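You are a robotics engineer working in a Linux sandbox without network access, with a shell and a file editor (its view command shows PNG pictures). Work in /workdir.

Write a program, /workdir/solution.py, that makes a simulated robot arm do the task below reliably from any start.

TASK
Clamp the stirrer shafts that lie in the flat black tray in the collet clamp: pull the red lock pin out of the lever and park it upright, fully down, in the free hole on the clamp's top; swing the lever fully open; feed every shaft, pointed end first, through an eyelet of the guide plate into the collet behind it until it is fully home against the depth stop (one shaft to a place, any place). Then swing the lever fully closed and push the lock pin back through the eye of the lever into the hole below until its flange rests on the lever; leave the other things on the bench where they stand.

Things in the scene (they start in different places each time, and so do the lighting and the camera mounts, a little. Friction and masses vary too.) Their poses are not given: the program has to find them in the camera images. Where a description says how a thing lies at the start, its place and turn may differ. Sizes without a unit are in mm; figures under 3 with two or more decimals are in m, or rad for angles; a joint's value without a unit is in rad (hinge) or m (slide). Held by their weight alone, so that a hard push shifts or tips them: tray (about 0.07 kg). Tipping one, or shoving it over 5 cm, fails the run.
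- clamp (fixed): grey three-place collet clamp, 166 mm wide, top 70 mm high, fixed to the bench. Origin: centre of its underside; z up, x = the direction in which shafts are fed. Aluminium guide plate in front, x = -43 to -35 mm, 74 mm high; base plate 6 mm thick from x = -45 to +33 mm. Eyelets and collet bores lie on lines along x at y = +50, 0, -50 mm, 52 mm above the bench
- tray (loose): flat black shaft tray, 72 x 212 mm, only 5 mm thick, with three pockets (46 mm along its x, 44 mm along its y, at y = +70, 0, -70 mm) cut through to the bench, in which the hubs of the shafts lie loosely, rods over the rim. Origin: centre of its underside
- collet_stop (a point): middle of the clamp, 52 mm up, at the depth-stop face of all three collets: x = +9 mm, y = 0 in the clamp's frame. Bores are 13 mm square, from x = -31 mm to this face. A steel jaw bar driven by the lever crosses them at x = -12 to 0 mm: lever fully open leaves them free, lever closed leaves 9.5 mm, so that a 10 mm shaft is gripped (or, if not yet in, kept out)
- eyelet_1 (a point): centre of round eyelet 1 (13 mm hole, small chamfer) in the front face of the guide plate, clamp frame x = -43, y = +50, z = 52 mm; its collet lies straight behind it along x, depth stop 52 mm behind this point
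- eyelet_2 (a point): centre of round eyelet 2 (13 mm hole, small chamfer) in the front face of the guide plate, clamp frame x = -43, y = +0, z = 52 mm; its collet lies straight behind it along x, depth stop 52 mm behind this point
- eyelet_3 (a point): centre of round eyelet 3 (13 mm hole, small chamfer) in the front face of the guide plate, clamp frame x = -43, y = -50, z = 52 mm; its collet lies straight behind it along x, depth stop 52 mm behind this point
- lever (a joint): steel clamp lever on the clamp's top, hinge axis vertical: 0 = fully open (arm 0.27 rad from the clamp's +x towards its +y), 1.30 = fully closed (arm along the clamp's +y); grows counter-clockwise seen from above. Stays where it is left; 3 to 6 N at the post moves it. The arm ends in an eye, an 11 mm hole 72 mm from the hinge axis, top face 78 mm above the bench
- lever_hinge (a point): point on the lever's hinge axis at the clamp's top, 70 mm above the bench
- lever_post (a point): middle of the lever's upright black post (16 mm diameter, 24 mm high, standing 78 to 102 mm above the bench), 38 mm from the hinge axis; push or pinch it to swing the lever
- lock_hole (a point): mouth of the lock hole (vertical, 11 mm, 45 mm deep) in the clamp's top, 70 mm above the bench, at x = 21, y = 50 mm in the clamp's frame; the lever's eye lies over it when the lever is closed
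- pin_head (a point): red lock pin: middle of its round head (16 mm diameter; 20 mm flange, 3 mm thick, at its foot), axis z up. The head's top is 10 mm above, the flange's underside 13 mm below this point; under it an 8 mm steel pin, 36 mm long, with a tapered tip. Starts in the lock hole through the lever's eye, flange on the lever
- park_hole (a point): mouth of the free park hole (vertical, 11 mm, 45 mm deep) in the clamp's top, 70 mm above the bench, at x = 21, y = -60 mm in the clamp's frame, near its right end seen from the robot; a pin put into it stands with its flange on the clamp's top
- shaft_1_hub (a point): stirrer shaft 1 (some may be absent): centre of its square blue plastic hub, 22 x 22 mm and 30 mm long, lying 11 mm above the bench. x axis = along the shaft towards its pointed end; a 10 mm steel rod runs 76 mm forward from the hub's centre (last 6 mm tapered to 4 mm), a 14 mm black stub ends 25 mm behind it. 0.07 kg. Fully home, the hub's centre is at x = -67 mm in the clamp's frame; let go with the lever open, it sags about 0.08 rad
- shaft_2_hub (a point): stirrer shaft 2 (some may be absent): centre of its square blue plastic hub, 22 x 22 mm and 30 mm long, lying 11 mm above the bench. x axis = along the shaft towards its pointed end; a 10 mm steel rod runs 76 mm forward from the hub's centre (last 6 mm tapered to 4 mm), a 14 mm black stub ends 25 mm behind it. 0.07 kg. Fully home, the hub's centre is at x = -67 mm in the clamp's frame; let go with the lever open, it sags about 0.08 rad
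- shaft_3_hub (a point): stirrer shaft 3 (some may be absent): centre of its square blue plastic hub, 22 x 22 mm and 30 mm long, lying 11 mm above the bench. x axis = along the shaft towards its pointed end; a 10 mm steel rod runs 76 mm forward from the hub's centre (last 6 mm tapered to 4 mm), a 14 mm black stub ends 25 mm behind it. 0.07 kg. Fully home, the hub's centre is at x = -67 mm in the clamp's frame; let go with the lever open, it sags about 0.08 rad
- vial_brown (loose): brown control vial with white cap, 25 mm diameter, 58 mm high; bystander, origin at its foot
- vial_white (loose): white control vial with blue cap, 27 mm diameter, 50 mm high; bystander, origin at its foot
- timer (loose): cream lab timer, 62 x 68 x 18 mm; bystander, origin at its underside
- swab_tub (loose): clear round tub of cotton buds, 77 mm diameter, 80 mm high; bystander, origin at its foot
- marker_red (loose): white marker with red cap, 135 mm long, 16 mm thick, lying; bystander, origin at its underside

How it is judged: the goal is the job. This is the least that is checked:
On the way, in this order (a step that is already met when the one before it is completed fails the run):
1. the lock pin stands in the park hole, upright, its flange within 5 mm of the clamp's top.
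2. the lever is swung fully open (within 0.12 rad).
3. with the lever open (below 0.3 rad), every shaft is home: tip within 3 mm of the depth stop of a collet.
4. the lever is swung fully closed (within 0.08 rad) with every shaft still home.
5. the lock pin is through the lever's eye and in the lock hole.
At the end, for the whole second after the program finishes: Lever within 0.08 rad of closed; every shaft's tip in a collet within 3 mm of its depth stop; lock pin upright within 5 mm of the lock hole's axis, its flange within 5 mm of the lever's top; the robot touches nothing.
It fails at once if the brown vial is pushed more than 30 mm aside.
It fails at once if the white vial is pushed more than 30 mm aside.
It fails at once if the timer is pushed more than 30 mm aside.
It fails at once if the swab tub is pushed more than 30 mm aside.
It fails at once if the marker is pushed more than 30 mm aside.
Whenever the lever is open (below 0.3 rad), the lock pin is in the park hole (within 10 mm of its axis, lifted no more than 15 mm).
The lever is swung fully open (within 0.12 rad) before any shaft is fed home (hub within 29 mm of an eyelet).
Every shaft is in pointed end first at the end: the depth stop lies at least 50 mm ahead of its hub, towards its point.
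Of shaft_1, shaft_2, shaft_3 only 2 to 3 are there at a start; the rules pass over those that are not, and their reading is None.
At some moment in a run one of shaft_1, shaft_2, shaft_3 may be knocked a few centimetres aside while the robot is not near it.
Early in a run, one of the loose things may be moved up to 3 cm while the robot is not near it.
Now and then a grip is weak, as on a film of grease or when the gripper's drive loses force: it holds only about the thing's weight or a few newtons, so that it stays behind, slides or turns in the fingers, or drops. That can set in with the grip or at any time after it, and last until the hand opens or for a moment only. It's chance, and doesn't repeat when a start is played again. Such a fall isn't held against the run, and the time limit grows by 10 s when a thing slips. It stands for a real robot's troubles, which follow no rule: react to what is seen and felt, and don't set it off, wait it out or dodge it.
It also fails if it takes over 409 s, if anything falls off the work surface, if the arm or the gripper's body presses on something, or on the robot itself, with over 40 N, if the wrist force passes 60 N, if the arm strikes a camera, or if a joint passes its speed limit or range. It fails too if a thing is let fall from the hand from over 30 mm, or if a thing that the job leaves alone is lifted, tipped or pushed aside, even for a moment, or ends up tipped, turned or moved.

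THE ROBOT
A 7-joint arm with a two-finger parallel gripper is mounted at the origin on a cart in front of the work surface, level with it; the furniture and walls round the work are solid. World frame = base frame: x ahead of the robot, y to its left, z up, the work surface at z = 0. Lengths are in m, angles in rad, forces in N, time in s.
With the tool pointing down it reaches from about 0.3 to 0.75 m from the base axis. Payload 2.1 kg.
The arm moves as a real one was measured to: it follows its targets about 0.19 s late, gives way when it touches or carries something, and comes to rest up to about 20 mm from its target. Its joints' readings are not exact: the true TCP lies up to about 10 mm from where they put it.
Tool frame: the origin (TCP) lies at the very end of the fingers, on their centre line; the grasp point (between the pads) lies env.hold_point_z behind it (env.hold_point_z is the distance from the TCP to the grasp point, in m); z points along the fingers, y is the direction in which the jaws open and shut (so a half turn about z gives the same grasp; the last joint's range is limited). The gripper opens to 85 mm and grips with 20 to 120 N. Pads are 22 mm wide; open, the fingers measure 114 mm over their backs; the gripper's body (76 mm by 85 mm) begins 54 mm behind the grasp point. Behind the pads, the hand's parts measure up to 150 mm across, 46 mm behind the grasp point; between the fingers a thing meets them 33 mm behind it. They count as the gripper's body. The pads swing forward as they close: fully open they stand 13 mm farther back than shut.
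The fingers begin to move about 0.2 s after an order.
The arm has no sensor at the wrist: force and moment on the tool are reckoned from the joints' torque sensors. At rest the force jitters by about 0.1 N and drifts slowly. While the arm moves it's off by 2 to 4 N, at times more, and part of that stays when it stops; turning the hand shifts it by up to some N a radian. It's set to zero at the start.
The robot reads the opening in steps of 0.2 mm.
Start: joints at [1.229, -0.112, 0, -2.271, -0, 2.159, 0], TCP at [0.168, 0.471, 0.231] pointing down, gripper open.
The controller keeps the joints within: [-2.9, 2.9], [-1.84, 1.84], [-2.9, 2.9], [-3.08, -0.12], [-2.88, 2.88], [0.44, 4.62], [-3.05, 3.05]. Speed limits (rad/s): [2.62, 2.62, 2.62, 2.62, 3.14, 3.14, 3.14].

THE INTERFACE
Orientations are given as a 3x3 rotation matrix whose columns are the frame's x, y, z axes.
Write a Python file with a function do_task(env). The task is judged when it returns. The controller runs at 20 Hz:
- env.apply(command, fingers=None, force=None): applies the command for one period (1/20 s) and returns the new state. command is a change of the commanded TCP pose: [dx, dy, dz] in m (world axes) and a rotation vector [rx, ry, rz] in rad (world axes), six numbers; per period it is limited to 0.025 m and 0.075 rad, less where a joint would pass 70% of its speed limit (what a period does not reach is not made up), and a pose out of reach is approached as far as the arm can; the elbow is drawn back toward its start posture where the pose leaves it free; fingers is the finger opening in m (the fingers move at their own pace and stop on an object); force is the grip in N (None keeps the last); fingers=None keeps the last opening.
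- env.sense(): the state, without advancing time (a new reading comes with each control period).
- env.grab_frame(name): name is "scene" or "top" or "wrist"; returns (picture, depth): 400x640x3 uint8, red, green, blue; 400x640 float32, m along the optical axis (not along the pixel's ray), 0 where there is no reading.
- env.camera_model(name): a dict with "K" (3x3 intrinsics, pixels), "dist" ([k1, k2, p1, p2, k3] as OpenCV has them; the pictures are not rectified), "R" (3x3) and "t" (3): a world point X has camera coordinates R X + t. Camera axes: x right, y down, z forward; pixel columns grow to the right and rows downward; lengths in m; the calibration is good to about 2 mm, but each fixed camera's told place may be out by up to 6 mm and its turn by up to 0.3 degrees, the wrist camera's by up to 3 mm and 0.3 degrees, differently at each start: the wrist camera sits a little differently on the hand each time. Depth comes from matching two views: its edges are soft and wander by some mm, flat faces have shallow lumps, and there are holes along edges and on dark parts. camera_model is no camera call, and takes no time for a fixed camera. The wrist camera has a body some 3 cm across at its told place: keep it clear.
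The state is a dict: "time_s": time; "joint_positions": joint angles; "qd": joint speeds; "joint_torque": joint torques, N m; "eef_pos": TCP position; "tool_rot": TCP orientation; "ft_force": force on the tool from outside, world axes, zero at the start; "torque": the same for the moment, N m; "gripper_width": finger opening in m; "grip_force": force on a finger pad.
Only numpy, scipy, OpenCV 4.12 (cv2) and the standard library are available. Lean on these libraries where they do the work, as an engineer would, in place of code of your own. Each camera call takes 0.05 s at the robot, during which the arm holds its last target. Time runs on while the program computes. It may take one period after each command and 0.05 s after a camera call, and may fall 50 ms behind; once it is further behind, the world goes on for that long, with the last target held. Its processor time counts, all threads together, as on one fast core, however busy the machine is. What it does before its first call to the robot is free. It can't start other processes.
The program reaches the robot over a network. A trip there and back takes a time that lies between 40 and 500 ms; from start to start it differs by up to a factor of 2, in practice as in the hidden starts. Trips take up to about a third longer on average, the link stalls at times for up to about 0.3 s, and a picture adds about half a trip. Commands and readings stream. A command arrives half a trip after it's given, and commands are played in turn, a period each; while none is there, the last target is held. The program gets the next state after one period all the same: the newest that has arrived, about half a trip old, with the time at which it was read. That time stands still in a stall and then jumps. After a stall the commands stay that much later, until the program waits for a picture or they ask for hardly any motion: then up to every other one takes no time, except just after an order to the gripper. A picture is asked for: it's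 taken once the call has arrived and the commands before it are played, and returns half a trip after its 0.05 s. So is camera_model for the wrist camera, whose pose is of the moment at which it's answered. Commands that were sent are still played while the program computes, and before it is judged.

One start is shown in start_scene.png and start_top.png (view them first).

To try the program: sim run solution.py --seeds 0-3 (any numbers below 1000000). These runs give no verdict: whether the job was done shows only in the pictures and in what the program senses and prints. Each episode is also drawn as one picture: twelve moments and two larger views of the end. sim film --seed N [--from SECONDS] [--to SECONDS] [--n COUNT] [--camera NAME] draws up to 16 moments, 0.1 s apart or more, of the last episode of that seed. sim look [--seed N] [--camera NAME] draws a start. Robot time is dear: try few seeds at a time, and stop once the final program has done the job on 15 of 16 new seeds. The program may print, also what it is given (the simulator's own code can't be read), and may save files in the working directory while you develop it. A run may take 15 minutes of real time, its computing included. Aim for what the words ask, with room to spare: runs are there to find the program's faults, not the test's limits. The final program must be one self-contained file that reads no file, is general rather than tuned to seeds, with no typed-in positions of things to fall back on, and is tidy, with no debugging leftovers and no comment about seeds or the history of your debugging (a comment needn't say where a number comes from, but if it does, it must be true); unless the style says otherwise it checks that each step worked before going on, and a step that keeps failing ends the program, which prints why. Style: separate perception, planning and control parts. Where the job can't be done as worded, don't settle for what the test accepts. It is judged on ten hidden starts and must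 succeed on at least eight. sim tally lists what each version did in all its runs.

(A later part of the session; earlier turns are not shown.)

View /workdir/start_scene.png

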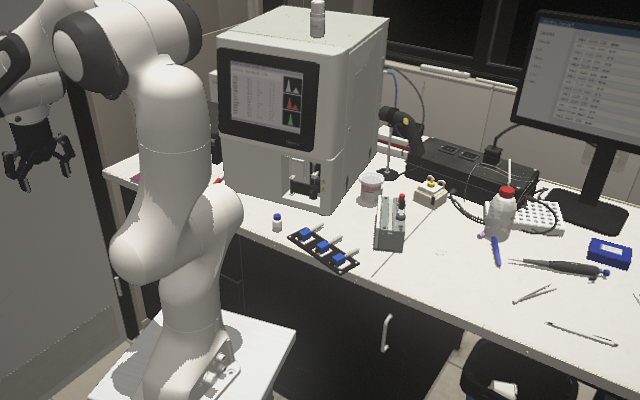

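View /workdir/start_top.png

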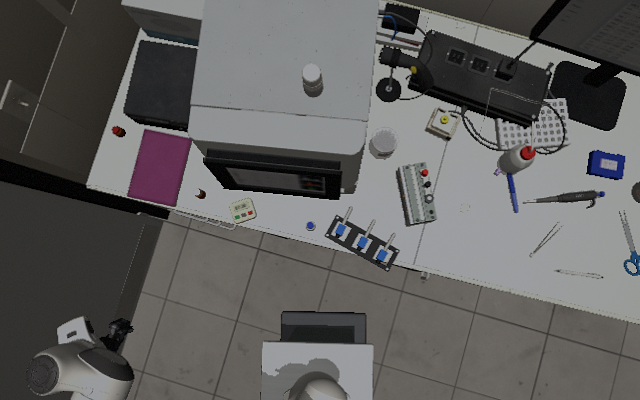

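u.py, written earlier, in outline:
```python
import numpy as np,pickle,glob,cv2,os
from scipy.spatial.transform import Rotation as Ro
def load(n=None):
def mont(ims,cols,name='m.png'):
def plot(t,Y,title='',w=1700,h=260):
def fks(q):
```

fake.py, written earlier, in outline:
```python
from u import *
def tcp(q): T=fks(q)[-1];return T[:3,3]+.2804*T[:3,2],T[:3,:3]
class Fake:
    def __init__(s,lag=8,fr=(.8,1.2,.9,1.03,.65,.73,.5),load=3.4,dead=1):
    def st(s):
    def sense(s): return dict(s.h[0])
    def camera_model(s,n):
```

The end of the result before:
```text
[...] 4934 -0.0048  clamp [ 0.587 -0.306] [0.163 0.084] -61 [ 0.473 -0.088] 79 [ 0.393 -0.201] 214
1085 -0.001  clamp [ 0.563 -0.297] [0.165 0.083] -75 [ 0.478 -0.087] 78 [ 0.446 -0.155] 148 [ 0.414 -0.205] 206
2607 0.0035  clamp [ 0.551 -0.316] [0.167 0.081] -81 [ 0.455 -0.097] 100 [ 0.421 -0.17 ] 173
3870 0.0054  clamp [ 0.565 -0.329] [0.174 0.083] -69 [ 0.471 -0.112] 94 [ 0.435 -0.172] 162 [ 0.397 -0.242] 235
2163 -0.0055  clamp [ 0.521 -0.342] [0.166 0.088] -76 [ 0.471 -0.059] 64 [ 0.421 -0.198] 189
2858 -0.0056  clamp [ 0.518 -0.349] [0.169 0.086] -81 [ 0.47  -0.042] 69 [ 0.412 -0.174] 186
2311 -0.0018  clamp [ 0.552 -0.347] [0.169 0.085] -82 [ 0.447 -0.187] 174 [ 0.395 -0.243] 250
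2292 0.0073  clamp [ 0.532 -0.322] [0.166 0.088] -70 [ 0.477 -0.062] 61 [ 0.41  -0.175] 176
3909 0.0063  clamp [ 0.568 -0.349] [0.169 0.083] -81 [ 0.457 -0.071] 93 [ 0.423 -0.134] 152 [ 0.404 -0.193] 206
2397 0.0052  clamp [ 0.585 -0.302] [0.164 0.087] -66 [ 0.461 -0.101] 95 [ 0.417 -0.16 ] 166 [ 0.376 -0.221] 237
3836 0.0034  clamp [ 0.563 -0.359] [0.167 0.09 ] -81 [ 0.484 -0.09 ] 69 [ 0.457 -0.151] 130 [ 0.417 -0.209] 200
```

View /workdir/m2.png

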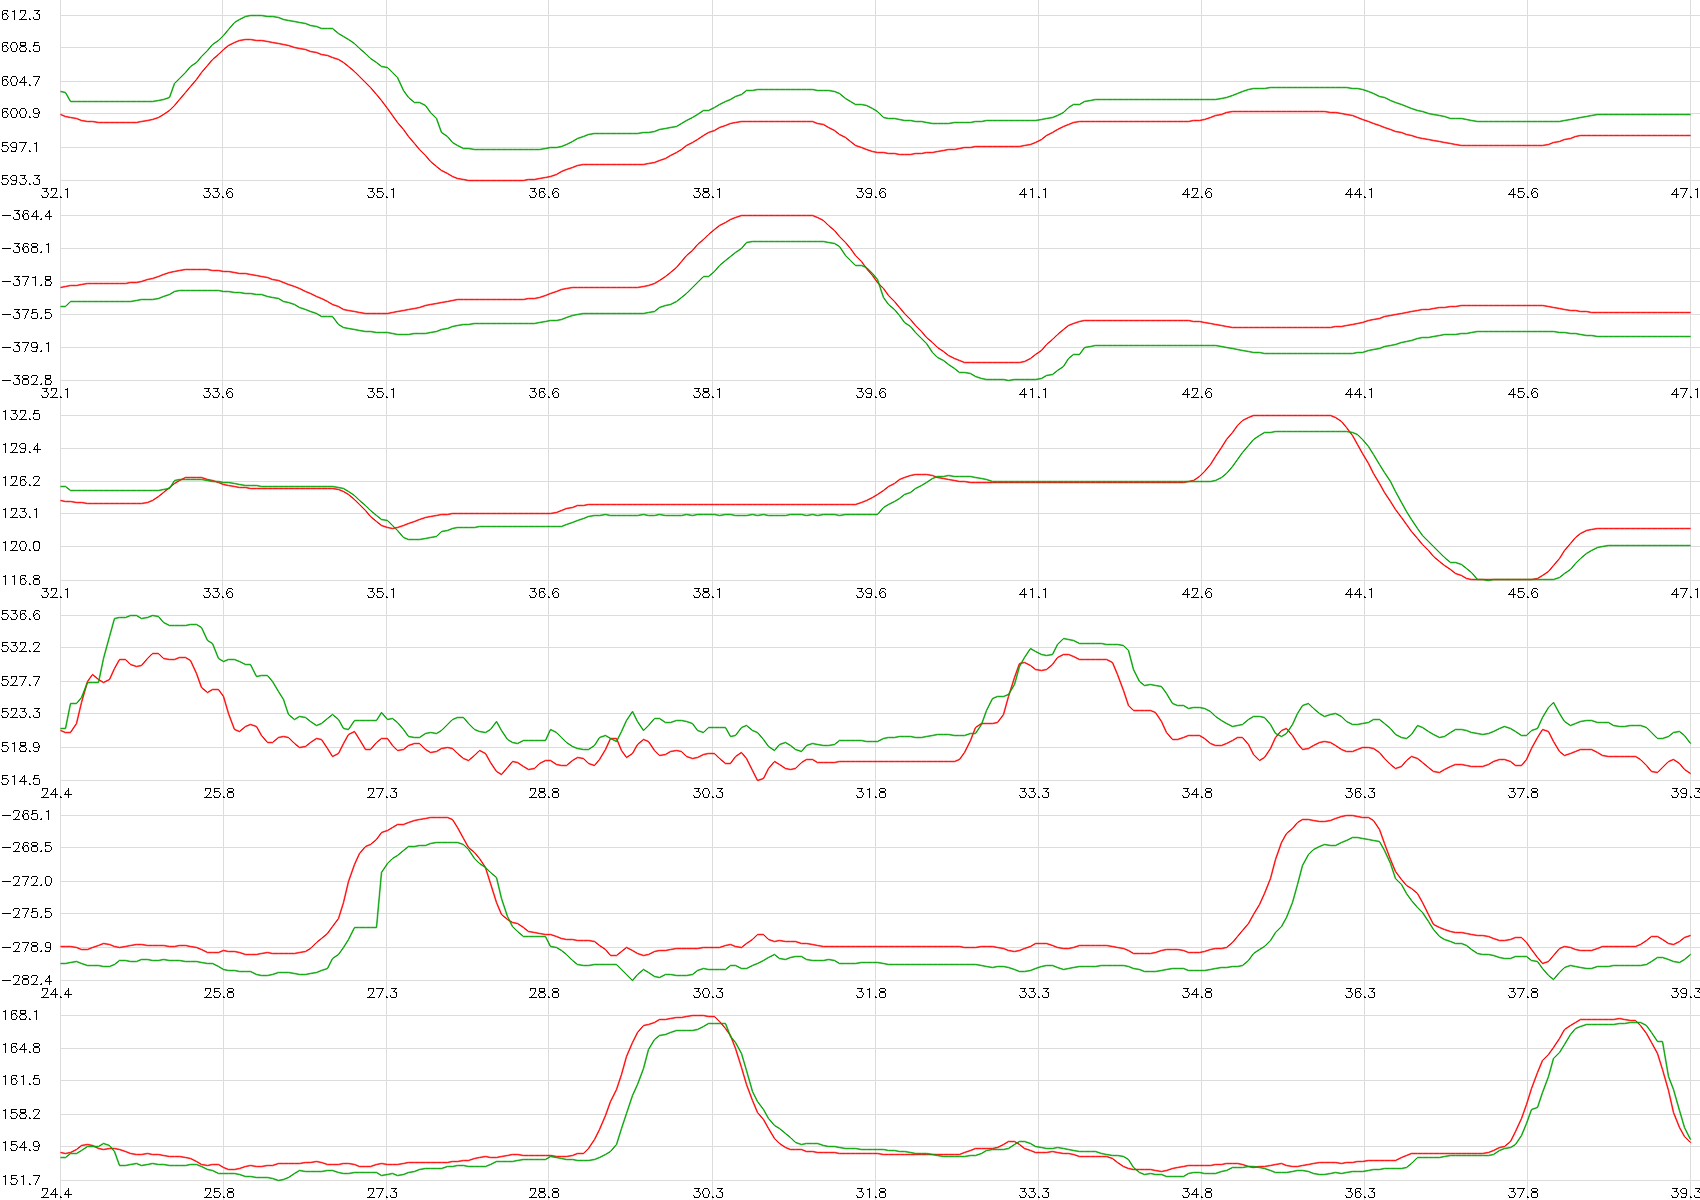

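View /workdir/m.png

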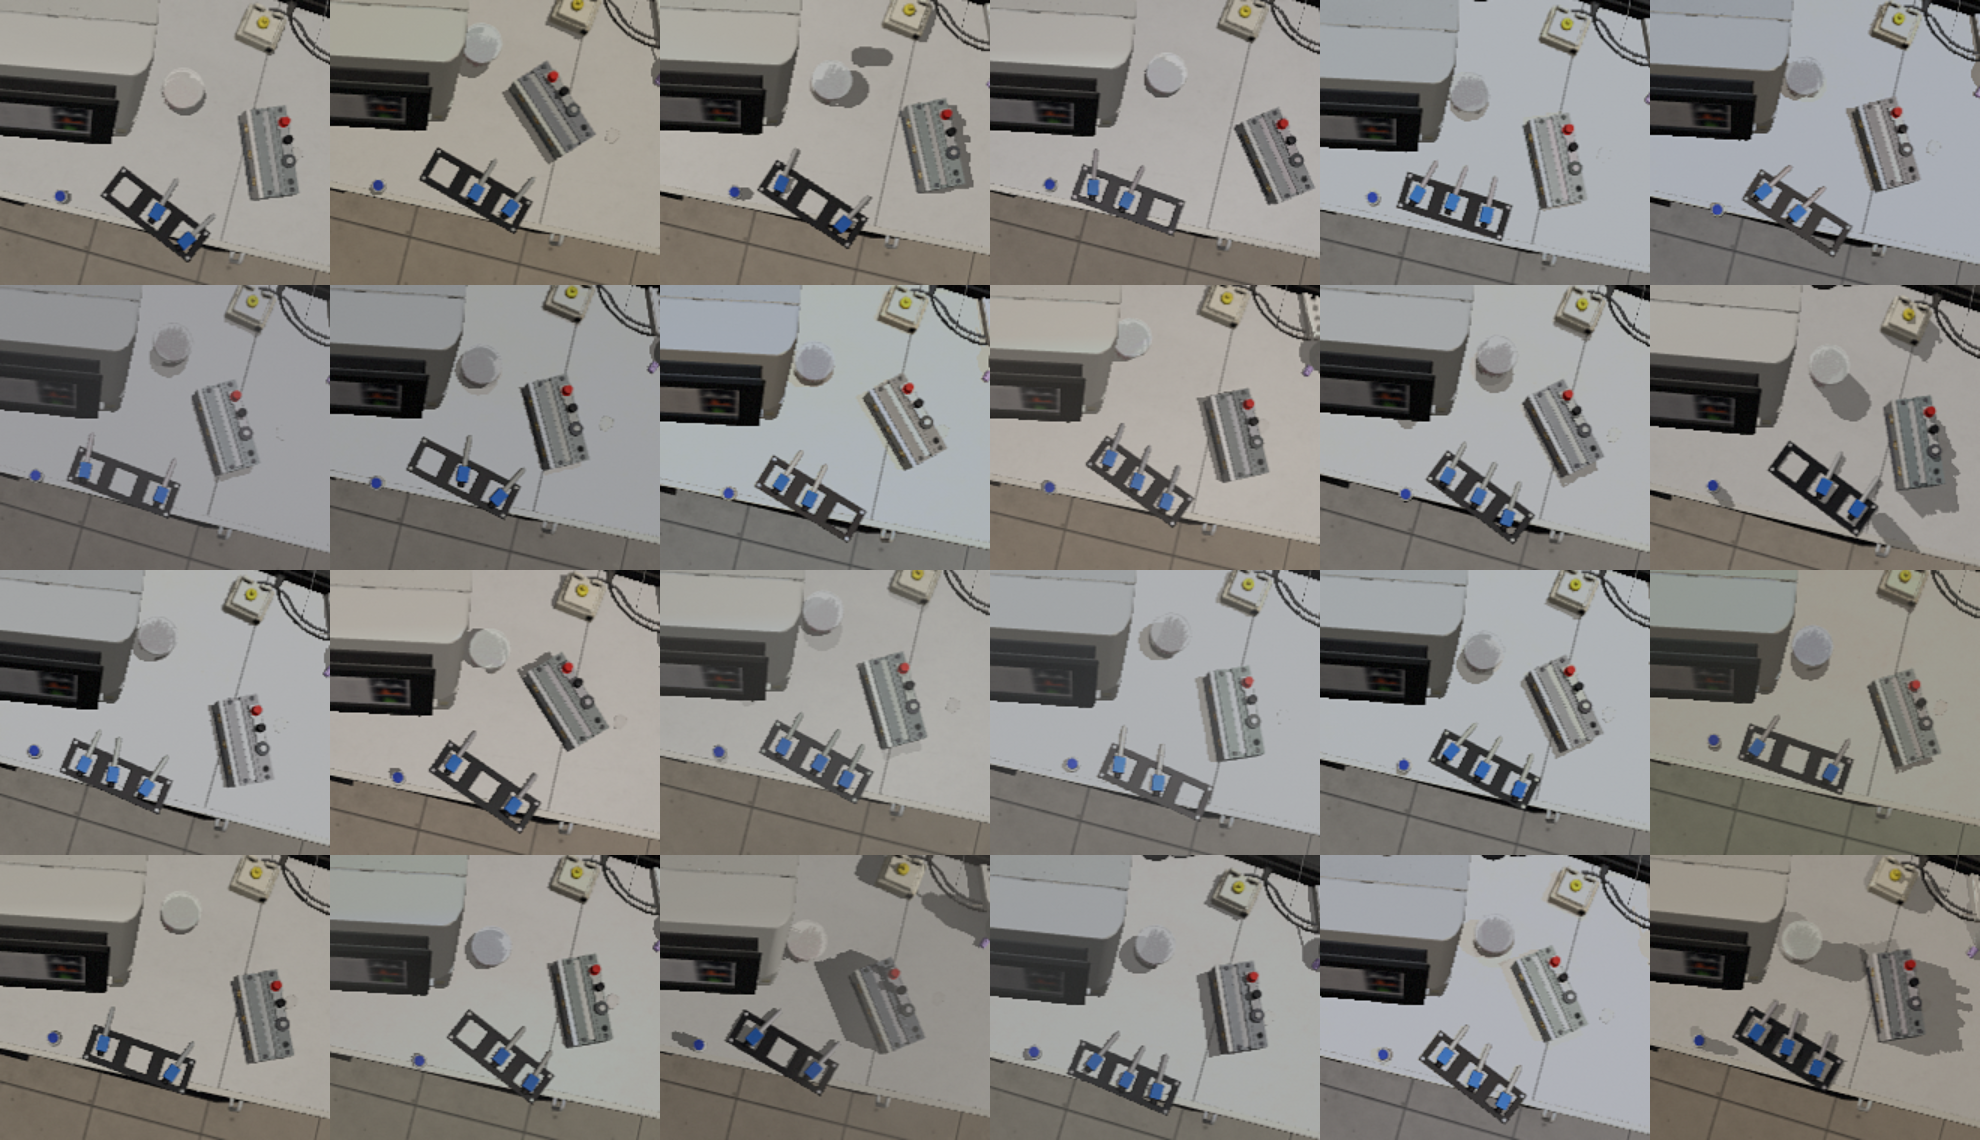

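```bash
cd /workdir; cat > a3.py <<'E'
from u import *
o=load(215629562)
m,s=o['models']['wrist'][0];Rc=s['tool_rot'].T@m['R'].T;pc=s['tool_rot'].T@(-m['R'].T@m['t']-s['eef_pos'])
u,v=np.meshgrid(np.arange(640.),np.arange(400.))
n=cv2.undistortPoints(np.stack([u,v],-1).reshape(-1,1,2),m['K'],m['dist']).reshape(400,640,2);ims=[];hs=[]
for f in [f for f in o['frames'] if f[0]=='wrist'][1:]:
    im,d=f[2];s=f[3];R=s['tool_rot']@Rc;C=s['eef_pos']+s['tool_rot']@pc
    P=np.dstack([n*d[...,None],d])@R.T+C
    q=P[(d>0)&(abs(P[...,2])<.02)];k=np.ones(len(q),bool);A=np.c_[q[:,:2]-s['eef_pos'][:2],np.ones(len(q))]
    for tol in(.005,.003,.002,.002):a=np.linalg.lstsq(A[k],q[k,2],rcond=None)[0];k=abs(A@a-q[:,2])<tol
    H=P[...,2]-(P[...,:2]-s['eef_pos'][:2])@a[:2]-a[2]
    hs.append(cv2.applyColorMap(np.clip(128+H/.004*128,0,255).astype(np.uint8),cv2.COLORMAP_TURBO))
    k2=(d>0)&(abs(H-.07)<.01)&(np.linalg.norm(P[...,:2]-[.55,-.36],axis=-1)<.11)
    print('plane',a,np.std((A@a-q[:,2])[k]),np.median(H[k2]) if k2.any() else 0, cv2.minAreaRect(P[k2][:,:2].astype(np.float32)*1000) if k2.any() else 0)
    if len(hs) in(2,4,5):
        X,Y=np.meshgrid(np.arange(-.06,.06,.0002),np.arange(.1,-.1,-.0002));W=np.dstack([X,Y,X*0+.07+a[2]])@Ro.from_euler('z',-83,degrees=True).as_matrix().T+[.55,-.36,0]
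        px=cv2.projectPoints(((W-C)@R).reshape(-1,3),np.zeros(3),np.zeros(3),m['K'],m['dist'])[0].reshape(*X.shape,2).astype(np.float32)
        ims.append(np.vstack([cv2.convertScaleAbs(cv2.remap(im[...,::-1],px,None,cv2.INTER_CUBIC),alpha=1.6),cv2.remap(cv2.applyColorMap(np.clip((H-.055)/.05*255,0,255).astype(np.uint8),cv2.COLORMAP_TURBO),px,None,0)]))
mont(ims,3);mont(hs,3,'m2.png')
E
python3 a3.py
```

View /workdir/m.png

View /workdir/m2.png

```text
plane [ 0.0081 -0.0148  0.0061] 0.0007420724261230986 0.07153217301970126 ((496.53082275390625, -346.0729064941406), (39.205562591552734, 34.71382141113281), 71.68697357177734)
plane [ 0.0033 -0.0142  0.0073] 0.000758894928682613 0.07069793722603232 ((554.9194946289062, -395.5481872558594), (175.5014190673828, 139.92044067382812), 6.773622035980225)
plane [ 0.0053 -0.0131  0.007 ] 0.0007266623357390039 0.07097607033067224 ((539.3630981445312, -325.4837646484375), (201.70965576171875, 103.359619140625), 13.209697723388672)
plane [ 0.0104 -0.0201  0.0077] 0.0007587668961535341 0.07067942886105374 ((553.9546508789062, -371.99713134765625), (172.52548217773438, 99.24803924560547), 6.649211406707764)
plane [ 0.0102 -0.0196  0.0079] 0.0007244190620146416 0.07071522416095476 ((558.2076416015625, -361.67938232421875), (185.30618286132812, 90.93077087402344), 7.194830417633057)
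plane [ 0.0102 -0.0199  0.0079] 0.0007187450757143736 0.07075227657085117 ((554.1906127929688, -367.4441833496094), (178.86839294433594, 97.96176147460938), 5.903576374053955)
```

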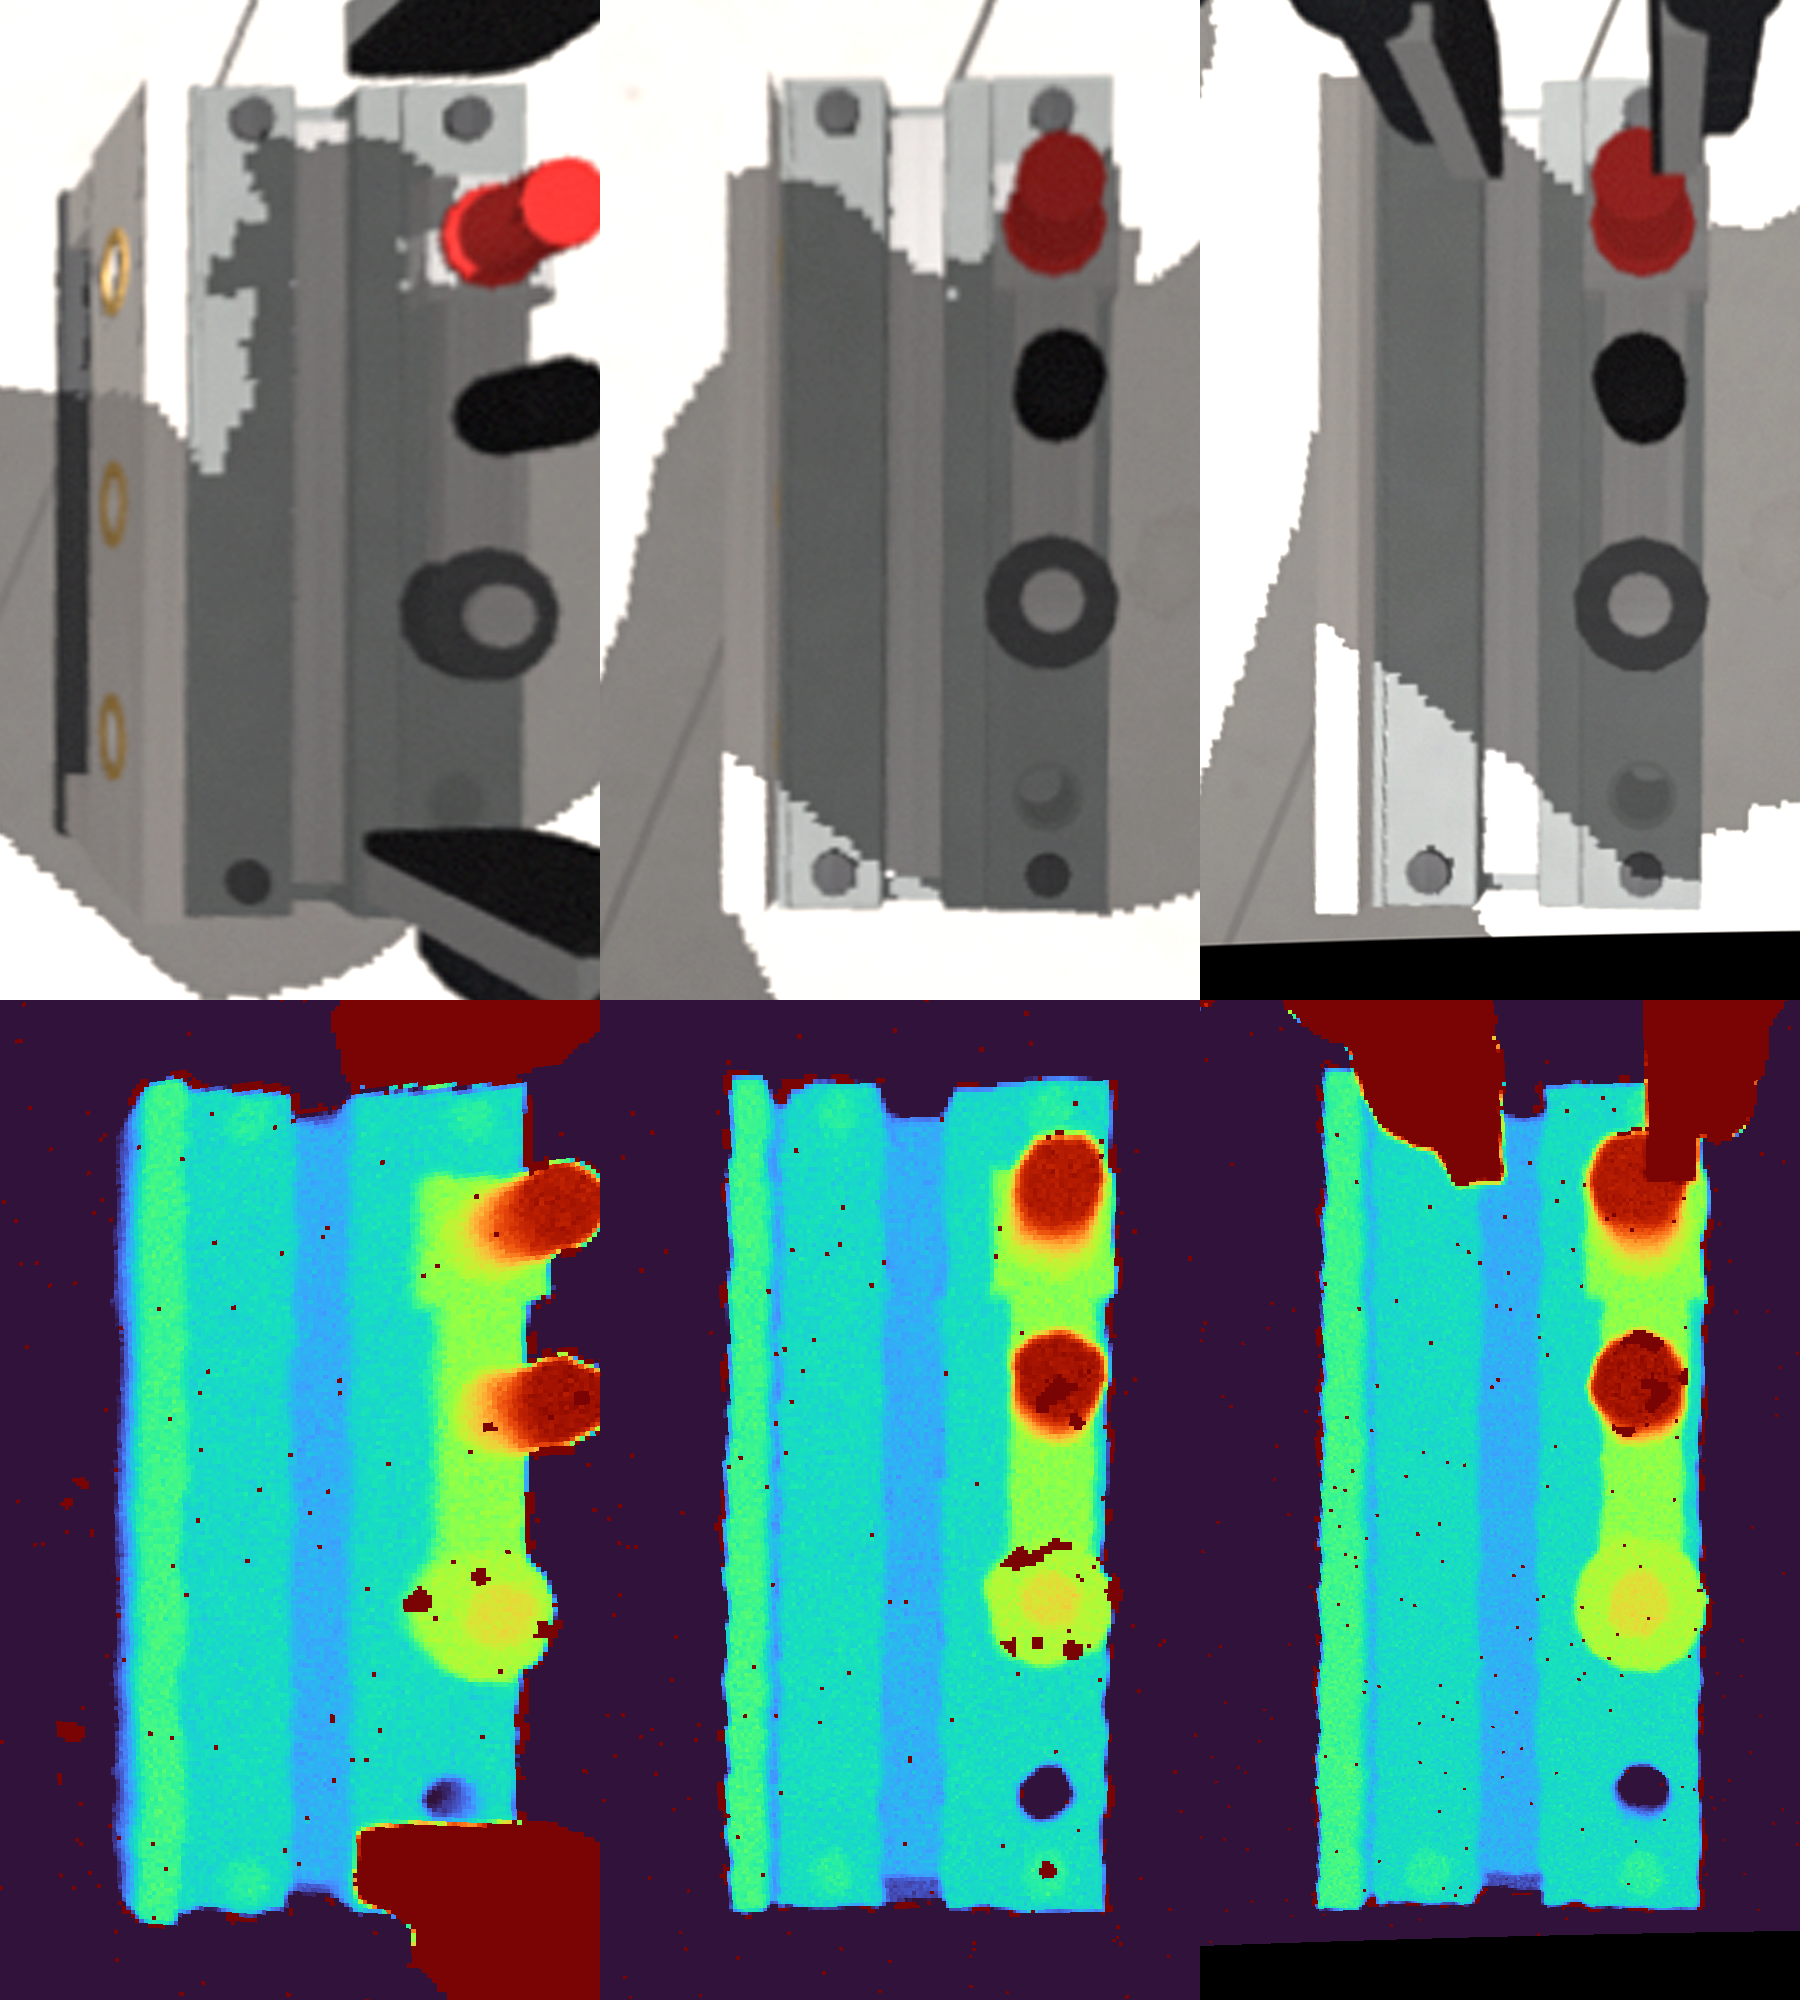

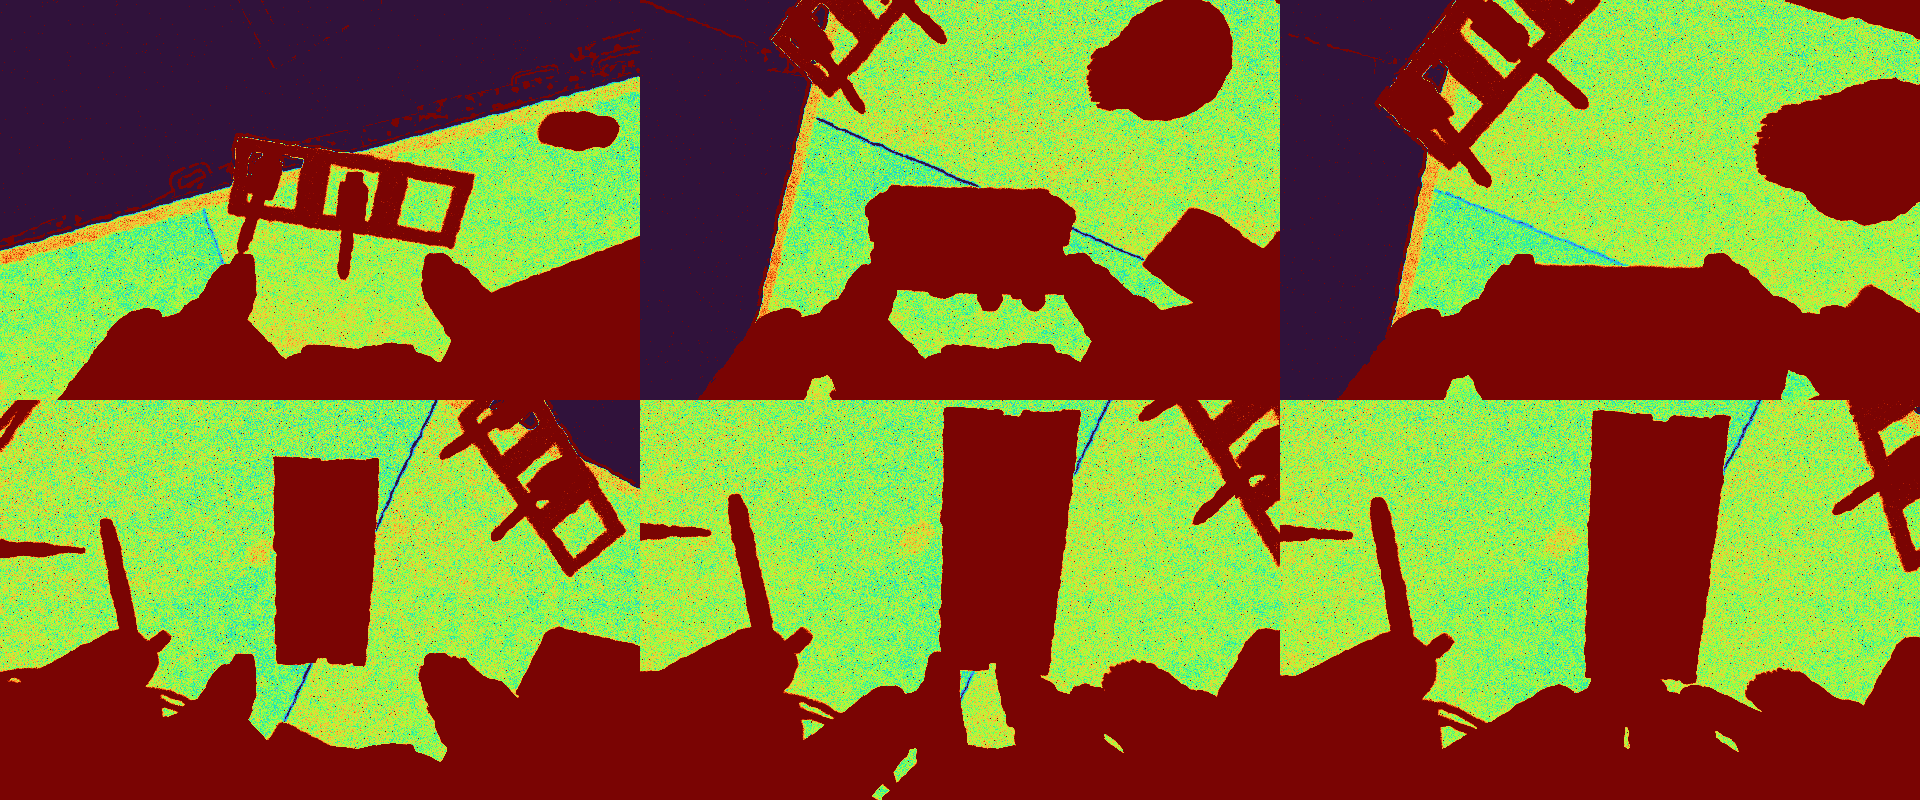

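```bash
cd /workdir; mkdir -p src; cat > src/0_head.py <<'E'
"""Clamp the stirrer shafts in the collet clamp.

Parts: geometry, perception (pictures -> poses), planning (poses -> hand poses and paths),
control (paths -> commands) and the task, which joins them and checks every step.
Poses are 4x4 matrices; units are m, rad, N and s.
"""
from collections import deque

import cv2
import numpy as np
from scipy.optimize import least_squares
from scipy.spatial import cKDTree
from scipy.spatial.transform import Rotation

cv2.setNumThreads(1)

# ======================================================================================
# Geometry
# ======================================================================================
X, Y, Z = np.eye(3)

# The clamp, in its own frame.
CLAMP_TOP, PLATE_TOP, LEVER_TOP, POST_TOP = 0.070, 0.074, 0.078, 0.102
CLAMP_FRONT, CLAMP_BACK, CLAMP_HALF_WIDTH = -0.043, 0.033, 0.083
EYELETS = np.array([[CLAMP_FRONT, y, 0.052] for y in (0.05, 0.0, -0.05)])
BORE_DEPTH = 0.052
LOCK_HOLE = np.array([0.021, 0.050, LEVER_TOP])
PARK_HOLE = np.array([0.021, -0.060, CLAMP_TOP])
HINGE = np.array([0.021, -0.022, CLAMP_TOP])
POST_RADIUS, LEVER_OPEN_BEARING, LEVER_CLOSED = 0.038, 0.27, 1.30

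# The pin (origin in the middle of its head, z up) and a shaft (origin in the hub, x to the tip).
PIN_FLANGE, PIN_TIP = 0.013, 0.049
HUB_HALF = np.array([0.015, 0.011, 0.011])
SHAFT_TIP, SHAFT_TAIL, ROD_RADIUS = 0.076, 0.025, 0.005

# The arm: modified Denavit-Hartenberg rows (a, d, alpha) and the flange's place on the last axis.
ARM_LINKS = [(0, 0.333, 0), (0, 0, -np.pi / 2), (0, 0.316, np.pi / 2), (0.0825, 0, np.pi / 2),
             (-0.0825, 0.384, -np.pi / 2), (0, 0, np.pi / 2), (0.088, 0, np.pi / 2)]
FLANGE = 0.107


class StepFailed(Exception):
    """A step can't be completed; the message says why."""


def pose(position=(0, 0, 0), rotation=np.eye(3)):
    T = np.eye(4)
    T[:3, :3], T[:3, 3] = rotation, position
    return T


def turn(rotvec):
    return cv2.Rodrigues(np.asarray(rotvec, float))[0]


def inverse(T):
    return np.linalg.inv(T)


def transform(T, points):
    return np.asarray(points) @ T[:3, :3].T + T[:3, 3]


def shifted(T, offset):
    return pose(T[:3, 3] + offset, T[:3, :3])


def moved(T, change):
    """T after a shift and a turn about its own origin, both in the outer frame's axes."""
    return pose(T[:3, 3] + change[:3], turn(change[3:]) @ T[:3, :3])


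def difference(A, B):
    """The change that takes B to A."""
    return np.r_[A[:3, 3] - B[:3, 3], Rotation.from_matrix(A[:3, :3] @ B[:3, :3].T).as_rotvec()]


def norm(v):
    return np.linalg.norm(v, axis=-1)


def bearing(v):
    return np.arctan2(v[1], v[0])


def box_distance(points, half):
    """Signed distance to a box centred on the origin."""
    q = np.abs(points) - half
    return norm(np.maximum(q, 0)) + np.minimum(q.max(-1), 0)


def cylinder_distance(radial, axial, radius, low, high):
    """Signed distance to a cylinder, from a point's radial and axial coordinates."""
    return box_distance(np.stack([radial, axial - (low + high) / 2], -1), [radius, (high - low) / 2])


def joint_frames(joints):
    T, frames = np.eye(4), []
    for (a, d, alpha), angle in zip(ARM_LINKS, joints):
        ca, sa, c, s = np.cos(alpha), np.sin(alpha), np.cos(angle), np.sin(angle)
        T = T @ [[c, -s, 0, a], [s * ca, c * ca, -sa, -d * sa], [s * sa, c * sa, ca, d * ca], [0, 0, 0, 1]]
        frames.append(T)
    return np.array(frames)


def jacobian(frames, point):
    axes = frames[:, :3, 2]
    return np.vstack([np.cross(axes, point - frames[:, :3, 3]).T, axes.T])


E
cat > src/3_control.py <<'E'
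# ======================================================================================
# Control
# ======================================================================================
class Arm:
    """Makes the compliant arm follow a reference pose.

    The arm behaves as a spring with dry friction in every joint. The commanded pose is the
    reference plus the spring stretch that overcomes the friction (along the motion in a joint
    that should move, as a dither in one that should not) plus a slowly integrated trim.
    """
    PERIOD = 0.05
    JOINT_STIFFNESS = np.diag([40.0, 30, 50, 25, 35, 25, 10])
    FLANGE_STIFFNESS = np.diag([400.0, 400, 400, 15, 15, 15])
    FRICTION = np.array([0.8, 1.2, 0.9, 1.03, 0.65, 0.73, 0.5])
    DITHER = (0, 1.1, 1.1, 0, -1.1, -1.1)
    SLIDING_SPEED = 0.01
    TRIM_GAIN = 0.035
    TRIM_LIMIT = np.array([0.02, 0.02, 0.025, 0.06, 0.06, 0.06])
    SAG = 0.003

    def __init__(self, env):
        self.env = env
        self.state = env.sense()
        self.reference = self.tool
        self.commanded = self.tool
        self.trim = np.array([0, 0, self.SAG, 0, 0, 0])
        self.recent = deque([self.reference], maxlen=18)
        self.forces = deque([self.state["ft_force"]], maxlen=6)
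        self.ticks = 0

    @property
    def tool(self):
        return pose(self.state["eef_pos"], self.state["tool_rot"])

    @property
    def force(self):
        return np.mean(self.forces, axis=0)

    @property
    def opening(self):
        return self.state["gripper_width"]

    def refresh(self):
        self.state = self.env.sense()

    def _friction_stretch(self, twist):
        frames = joint_frames(self.state["joint_positions"])
        at_tool = jacobian(frames, self.state["eef_pos"])
        at_flange = jacobian(frames, transform(frames[-1], FLANGE * Z))
        stiffness = self.JOINT_STIFFNESS + at_flange.T @ self.FLANGE_STIFFNESS @ at_flange
        sliding = np.clip(np.linalg.pinv(at_tool) @ twist / self.SLIDING_SPEED, -1, 1)
        share = sliding + (1 - np.abs(sliding)) * self.DITHER[self.ticks % len(self.DITHER)]
        return at_tool @ np.linalg.solve(stiffness, self.FRICTION * share)

    def _update_trim(self):
        """Readings are late by an unknown time, so compare with the nearest recent reference."""
        recent = np.array(self.recent)
        if np.abs(recent[0] - recent[-1]).max() > 0.05:
            return
        gaps = recent - self.tool
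        nearest = np.argmin(norm(gaps[:, :3, 3]) + 0.05 * norm(gaps[:, :3, :3].reshape(-1, 9)))
        error = np.clip(difference(recent[nearest], self.tool), -self.TRIM_LIMIT / 3, self.TRIM_LIMIT / 3)
        self.trim = np.clip(self.trim + self.TRIM_GAIN * error, -self.TRIM_LIMIT, self.TRIM_LIMIT)

    def step(self, reference, free=False, quiet=False, **gripper):
        """One period. free: nothing is touched, so the trim may learn. quiet: no dither."""
        twist = difference(reference, self.reference) / self.PERIOD
        self.reference = reference
        self.recent.append(reference)
        self.ticks += 1
        if free:
            self._update_trim()
        stretch = 0 if quiet else self._friction_stretch(twist)
        command = difference(moved(reference, self.trim + stretch), self.commanded)
        command /= max(1, norm(command[:3]) / 0.022, norm(command[3:]) / 0.07)
        self.commanded = moved(self.commanded, command)
        self.state = self.env.apply(command, **gripper)
        self.forces.append(self.state["ft_force"])

    def follow(self, path, duration, free=True, limit=25.0):
        """Follow path(0..1). Returns False, having stopped, if the force changes by over limit."""
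        start, count = self.force, int(np.ceil(duration / self.PERIOD))
        ramp = min(10, count / 2)
        middle = np.arange(count) + 0.5
        speed = np.sin(np.pi / 2 * np.minimum(np.minimum(middle, count - middle) / ramp, 1)) ** 2
        for progress in np.cumsum(speed) / speed.sum():
            self.step(path(progress), free)
            if norm(self.force - start) > limit:
                return False
        return True

    def move(self, goal, speed=0.15, pivot=(0, 0, 0), **options):
        """Move to goal so that the tool point pivot runs on a straight line."""
        change = difference(goal, self.reference)
        duration = max(norm(change[:3]) / speed, norm(change[3:]) / 0.7) + 0.5
        return self.follow(straight_path(self.reference, goal, pivot), duration, **options)

    def dwell(self, duration, **options):
        for _ in range(round(duration / self.PERIOD)):
            self.step(self.reference, **options)

    def settle(self, tolerance=0.001, point=(0, 0, 0), timeout=4.0):
        """Wait, touching nothing, until a point of the tool is where the reference puts it."""
        errors = deque(maxlen=len(self.DITHER))
        for _ in range(round(timeout / self.PERIOD)):
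            self.step(self.reference, free=True)
            errors.append(difference(self.reference @ pose(point), self.tool @ pose(point)))
            mean = np.mean(errors, axis=0)
            steady = len(errors) == errors.maxlen and norm(np.ptp(errors, axis=0)[:3]) < 2 * tolerance
            if steady and norm(mean[:3]) < tolerance and norm(mean[3:]) < 12 * tolerance:
                return

    def relax(self):
        """Stop pressing: bring the reference to where the hand is."""
        path = straight_path(self.reference, self.tool)
        for progress in np.linspace(0, 1, 7)[1:]:
            self.step(path(progress), quiet=True)

    def set_fingers(self, opening, force=None):
        self.step(self.reference, quiet=True, fingers=opening, force=force)

    def work_fingers(self, opening, force=None):
        """Order the fingers and wait until they have stopped."""
        start, ordered = self.opening, self.state["time_s"]
        self.set_fingers(opening, force)
        last, changed = start, ordered
        while self.state["time_s"] < ordered + 3.0:
            self.step(self.reference, quiet=True)
            now = self.state["time_s"]
            if abs(self.opening - last) > 0.0003:
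                last, changed = self.opening, now
            if now > changed + 0.25 and (last != start or now > ordered + 1.5):
                return


E
cat > tc.py <<'E'
from fake import *
exec(open('src/0_head.py').read());exec(open('src/3_control.py').read())
def straight_path(a,b,pivot=(0,0,0)):
    A=a@pose(pivot);c=difference(b@pose(pivot),A);return lambda s:moved(A,s*c)@pose(-np.array(pivot))
def down(y): c,s=np.cos(y),np.sin(y); return np.array([[c,s,0],[s,-c,0],[0,0,-1.]])
def trial(fs,lag,**kw):
    e=Fake(lag=lag,fr=np.array((.8,1.2,.9,1.03,.65,.73,.5))*fs);a=Arm(e)
    for k,v in kw.items():setattr(a,k,v)
    a.move(pose((.35,.1,.22),down(.3)),.25);out=[]
    for p,R,d in(((.58,-.37,.13),down(.2),-Z),((.52,-.22,.05),down(-1.3)@turn(.26*Y),down(-1.3)[:,0]),((.44,-.14,.06),down(-.4)@turn(.26*Y),-Z)):
        T=pose(p,R);a.move(T);t=e.t;a.settle();t=e.t-t;P=[];ap=e.apply
        def f(*x,**k): r=ap(*x,**k);P.append(tcp(e.q)[0]);return r
        e.apply=f;a.move(shifted(T,.05*d),.03,free=False);a.dwell(.7);e.apply=ap
        P=np.array(P)-p;lat=norm(P-np.outer(P@d,d));out+=[t,lat[:14].max()*1e3,lat.max()*1e3,P[-1]@d*1e3-50]
    print(fs,lag,kw,np.round(out,1))
for kw in({},dict(SLIDING_SPEED=.003),dict(SLIDING_SPEED=.03),dict(DITHER=(0,1.6,0,-1.6)),dict(DITHER=(0,1.3,1.3,0,-1.3,-1.3))):
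    for fs in(.8,1,1.25): trial(fs,9,**kw)
E
python3 tc.py
```

```text
0.8 9 {} [ 4.   0.9  1.3 -0.4  4.   1.2  1.5  0.   4.   1.4  1.4  0.2]
1 9 {} [ 3.5  1.3  1.5 -1.4  4.   1.   1.3  0.4  4.   1.4  1.4 -0. ]
1.25 9 {} [ 4.   1.7  1.7 -2.4  4.   2.5  3.7 -2.3  4.   2.2  2.8  0.4]
0.8 9 {'SLIDING_SPEED': 0.003} [ 4.   1.6  2.3 -0.4  4.   1.5  1.5 -0.   4.   1.8  1.8  0.2]
1 9 {'SLIDING_SPEED': 0.003} [ 3.5  1.9  2.7 -1.4  4.   1.   1.   0.6  4.   1.4  1.4  0.2]
1.25 9 {'SLIDING_SPEED': 0.003} [ 4.   1.8  2.5 -2.6  4.   2.6  3.4 -2.1  4.   2.3  2.5  0.3]
0.8 9 {'SLIDING_SPEED': 0.03} [ 4.   1.4  1.5 -0.5  4.   1.1  1.2 -0.1  4.   1.4  1.4  0.1]
1 9 {'SLIDING_SPEED': 0.03} [ 3.5  1.4  1.4 -1.4  4.   1.3  1.9  0.2  4.   1.5  2.3 -0.1]
1.25 9 {'SLIDING_SPEED': 0.03} [ 4.   1.5  1.5 -3.1  4.   2.8  4.6 -2.8  4.   2.2  4.   0.2]
0.8 9 {'DITHER': (0, 1.6, 0, -1.6)} [ 2.3  1.5  1.9 -0.9  1.8  1.3  1.3  0.2  2.2  1.6  1.6  0.2]
1 9 {'DITHER': (0, 1.6, 0, -1.6)} [ 2.7  1.4  1.7 -1.4  1.7  1.9  1.9 -0.8  2.7  0.7  0.9  0.3]
1.25 9 {'DITHER': (0, 1.6, 0, -1.6)} [ 3.   1.3  1.5 -2.9  1.9  1.4  3.  -2.3  3.4  2.1  2.9 -0. ]
0.8 9 {'DITHER': (0, 1.3, 1.3, 0, -1.3, -1.3)} [ 4.   1.4  1.7 -0.2  4.   1.5  1.9 -0.2  4.   1.8  1.8  0. ]
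1 9 {'DITHER': (0, 1.3, 1.3, 0, -1.3, -1.3)} [ 4.   1.1  1.5 -0.6  4.   1.2  1.3 -0.1  4.   1.7  1.7 -0.1]
1.25 9 {'DITHER': (0, 1.3, 1.3, 0, -1.3, -1.3)} [ 4.   1.5  1.5 -1.6  4.   2.6  3.  -0.9  4.   2.2  3.  -0.4]
```

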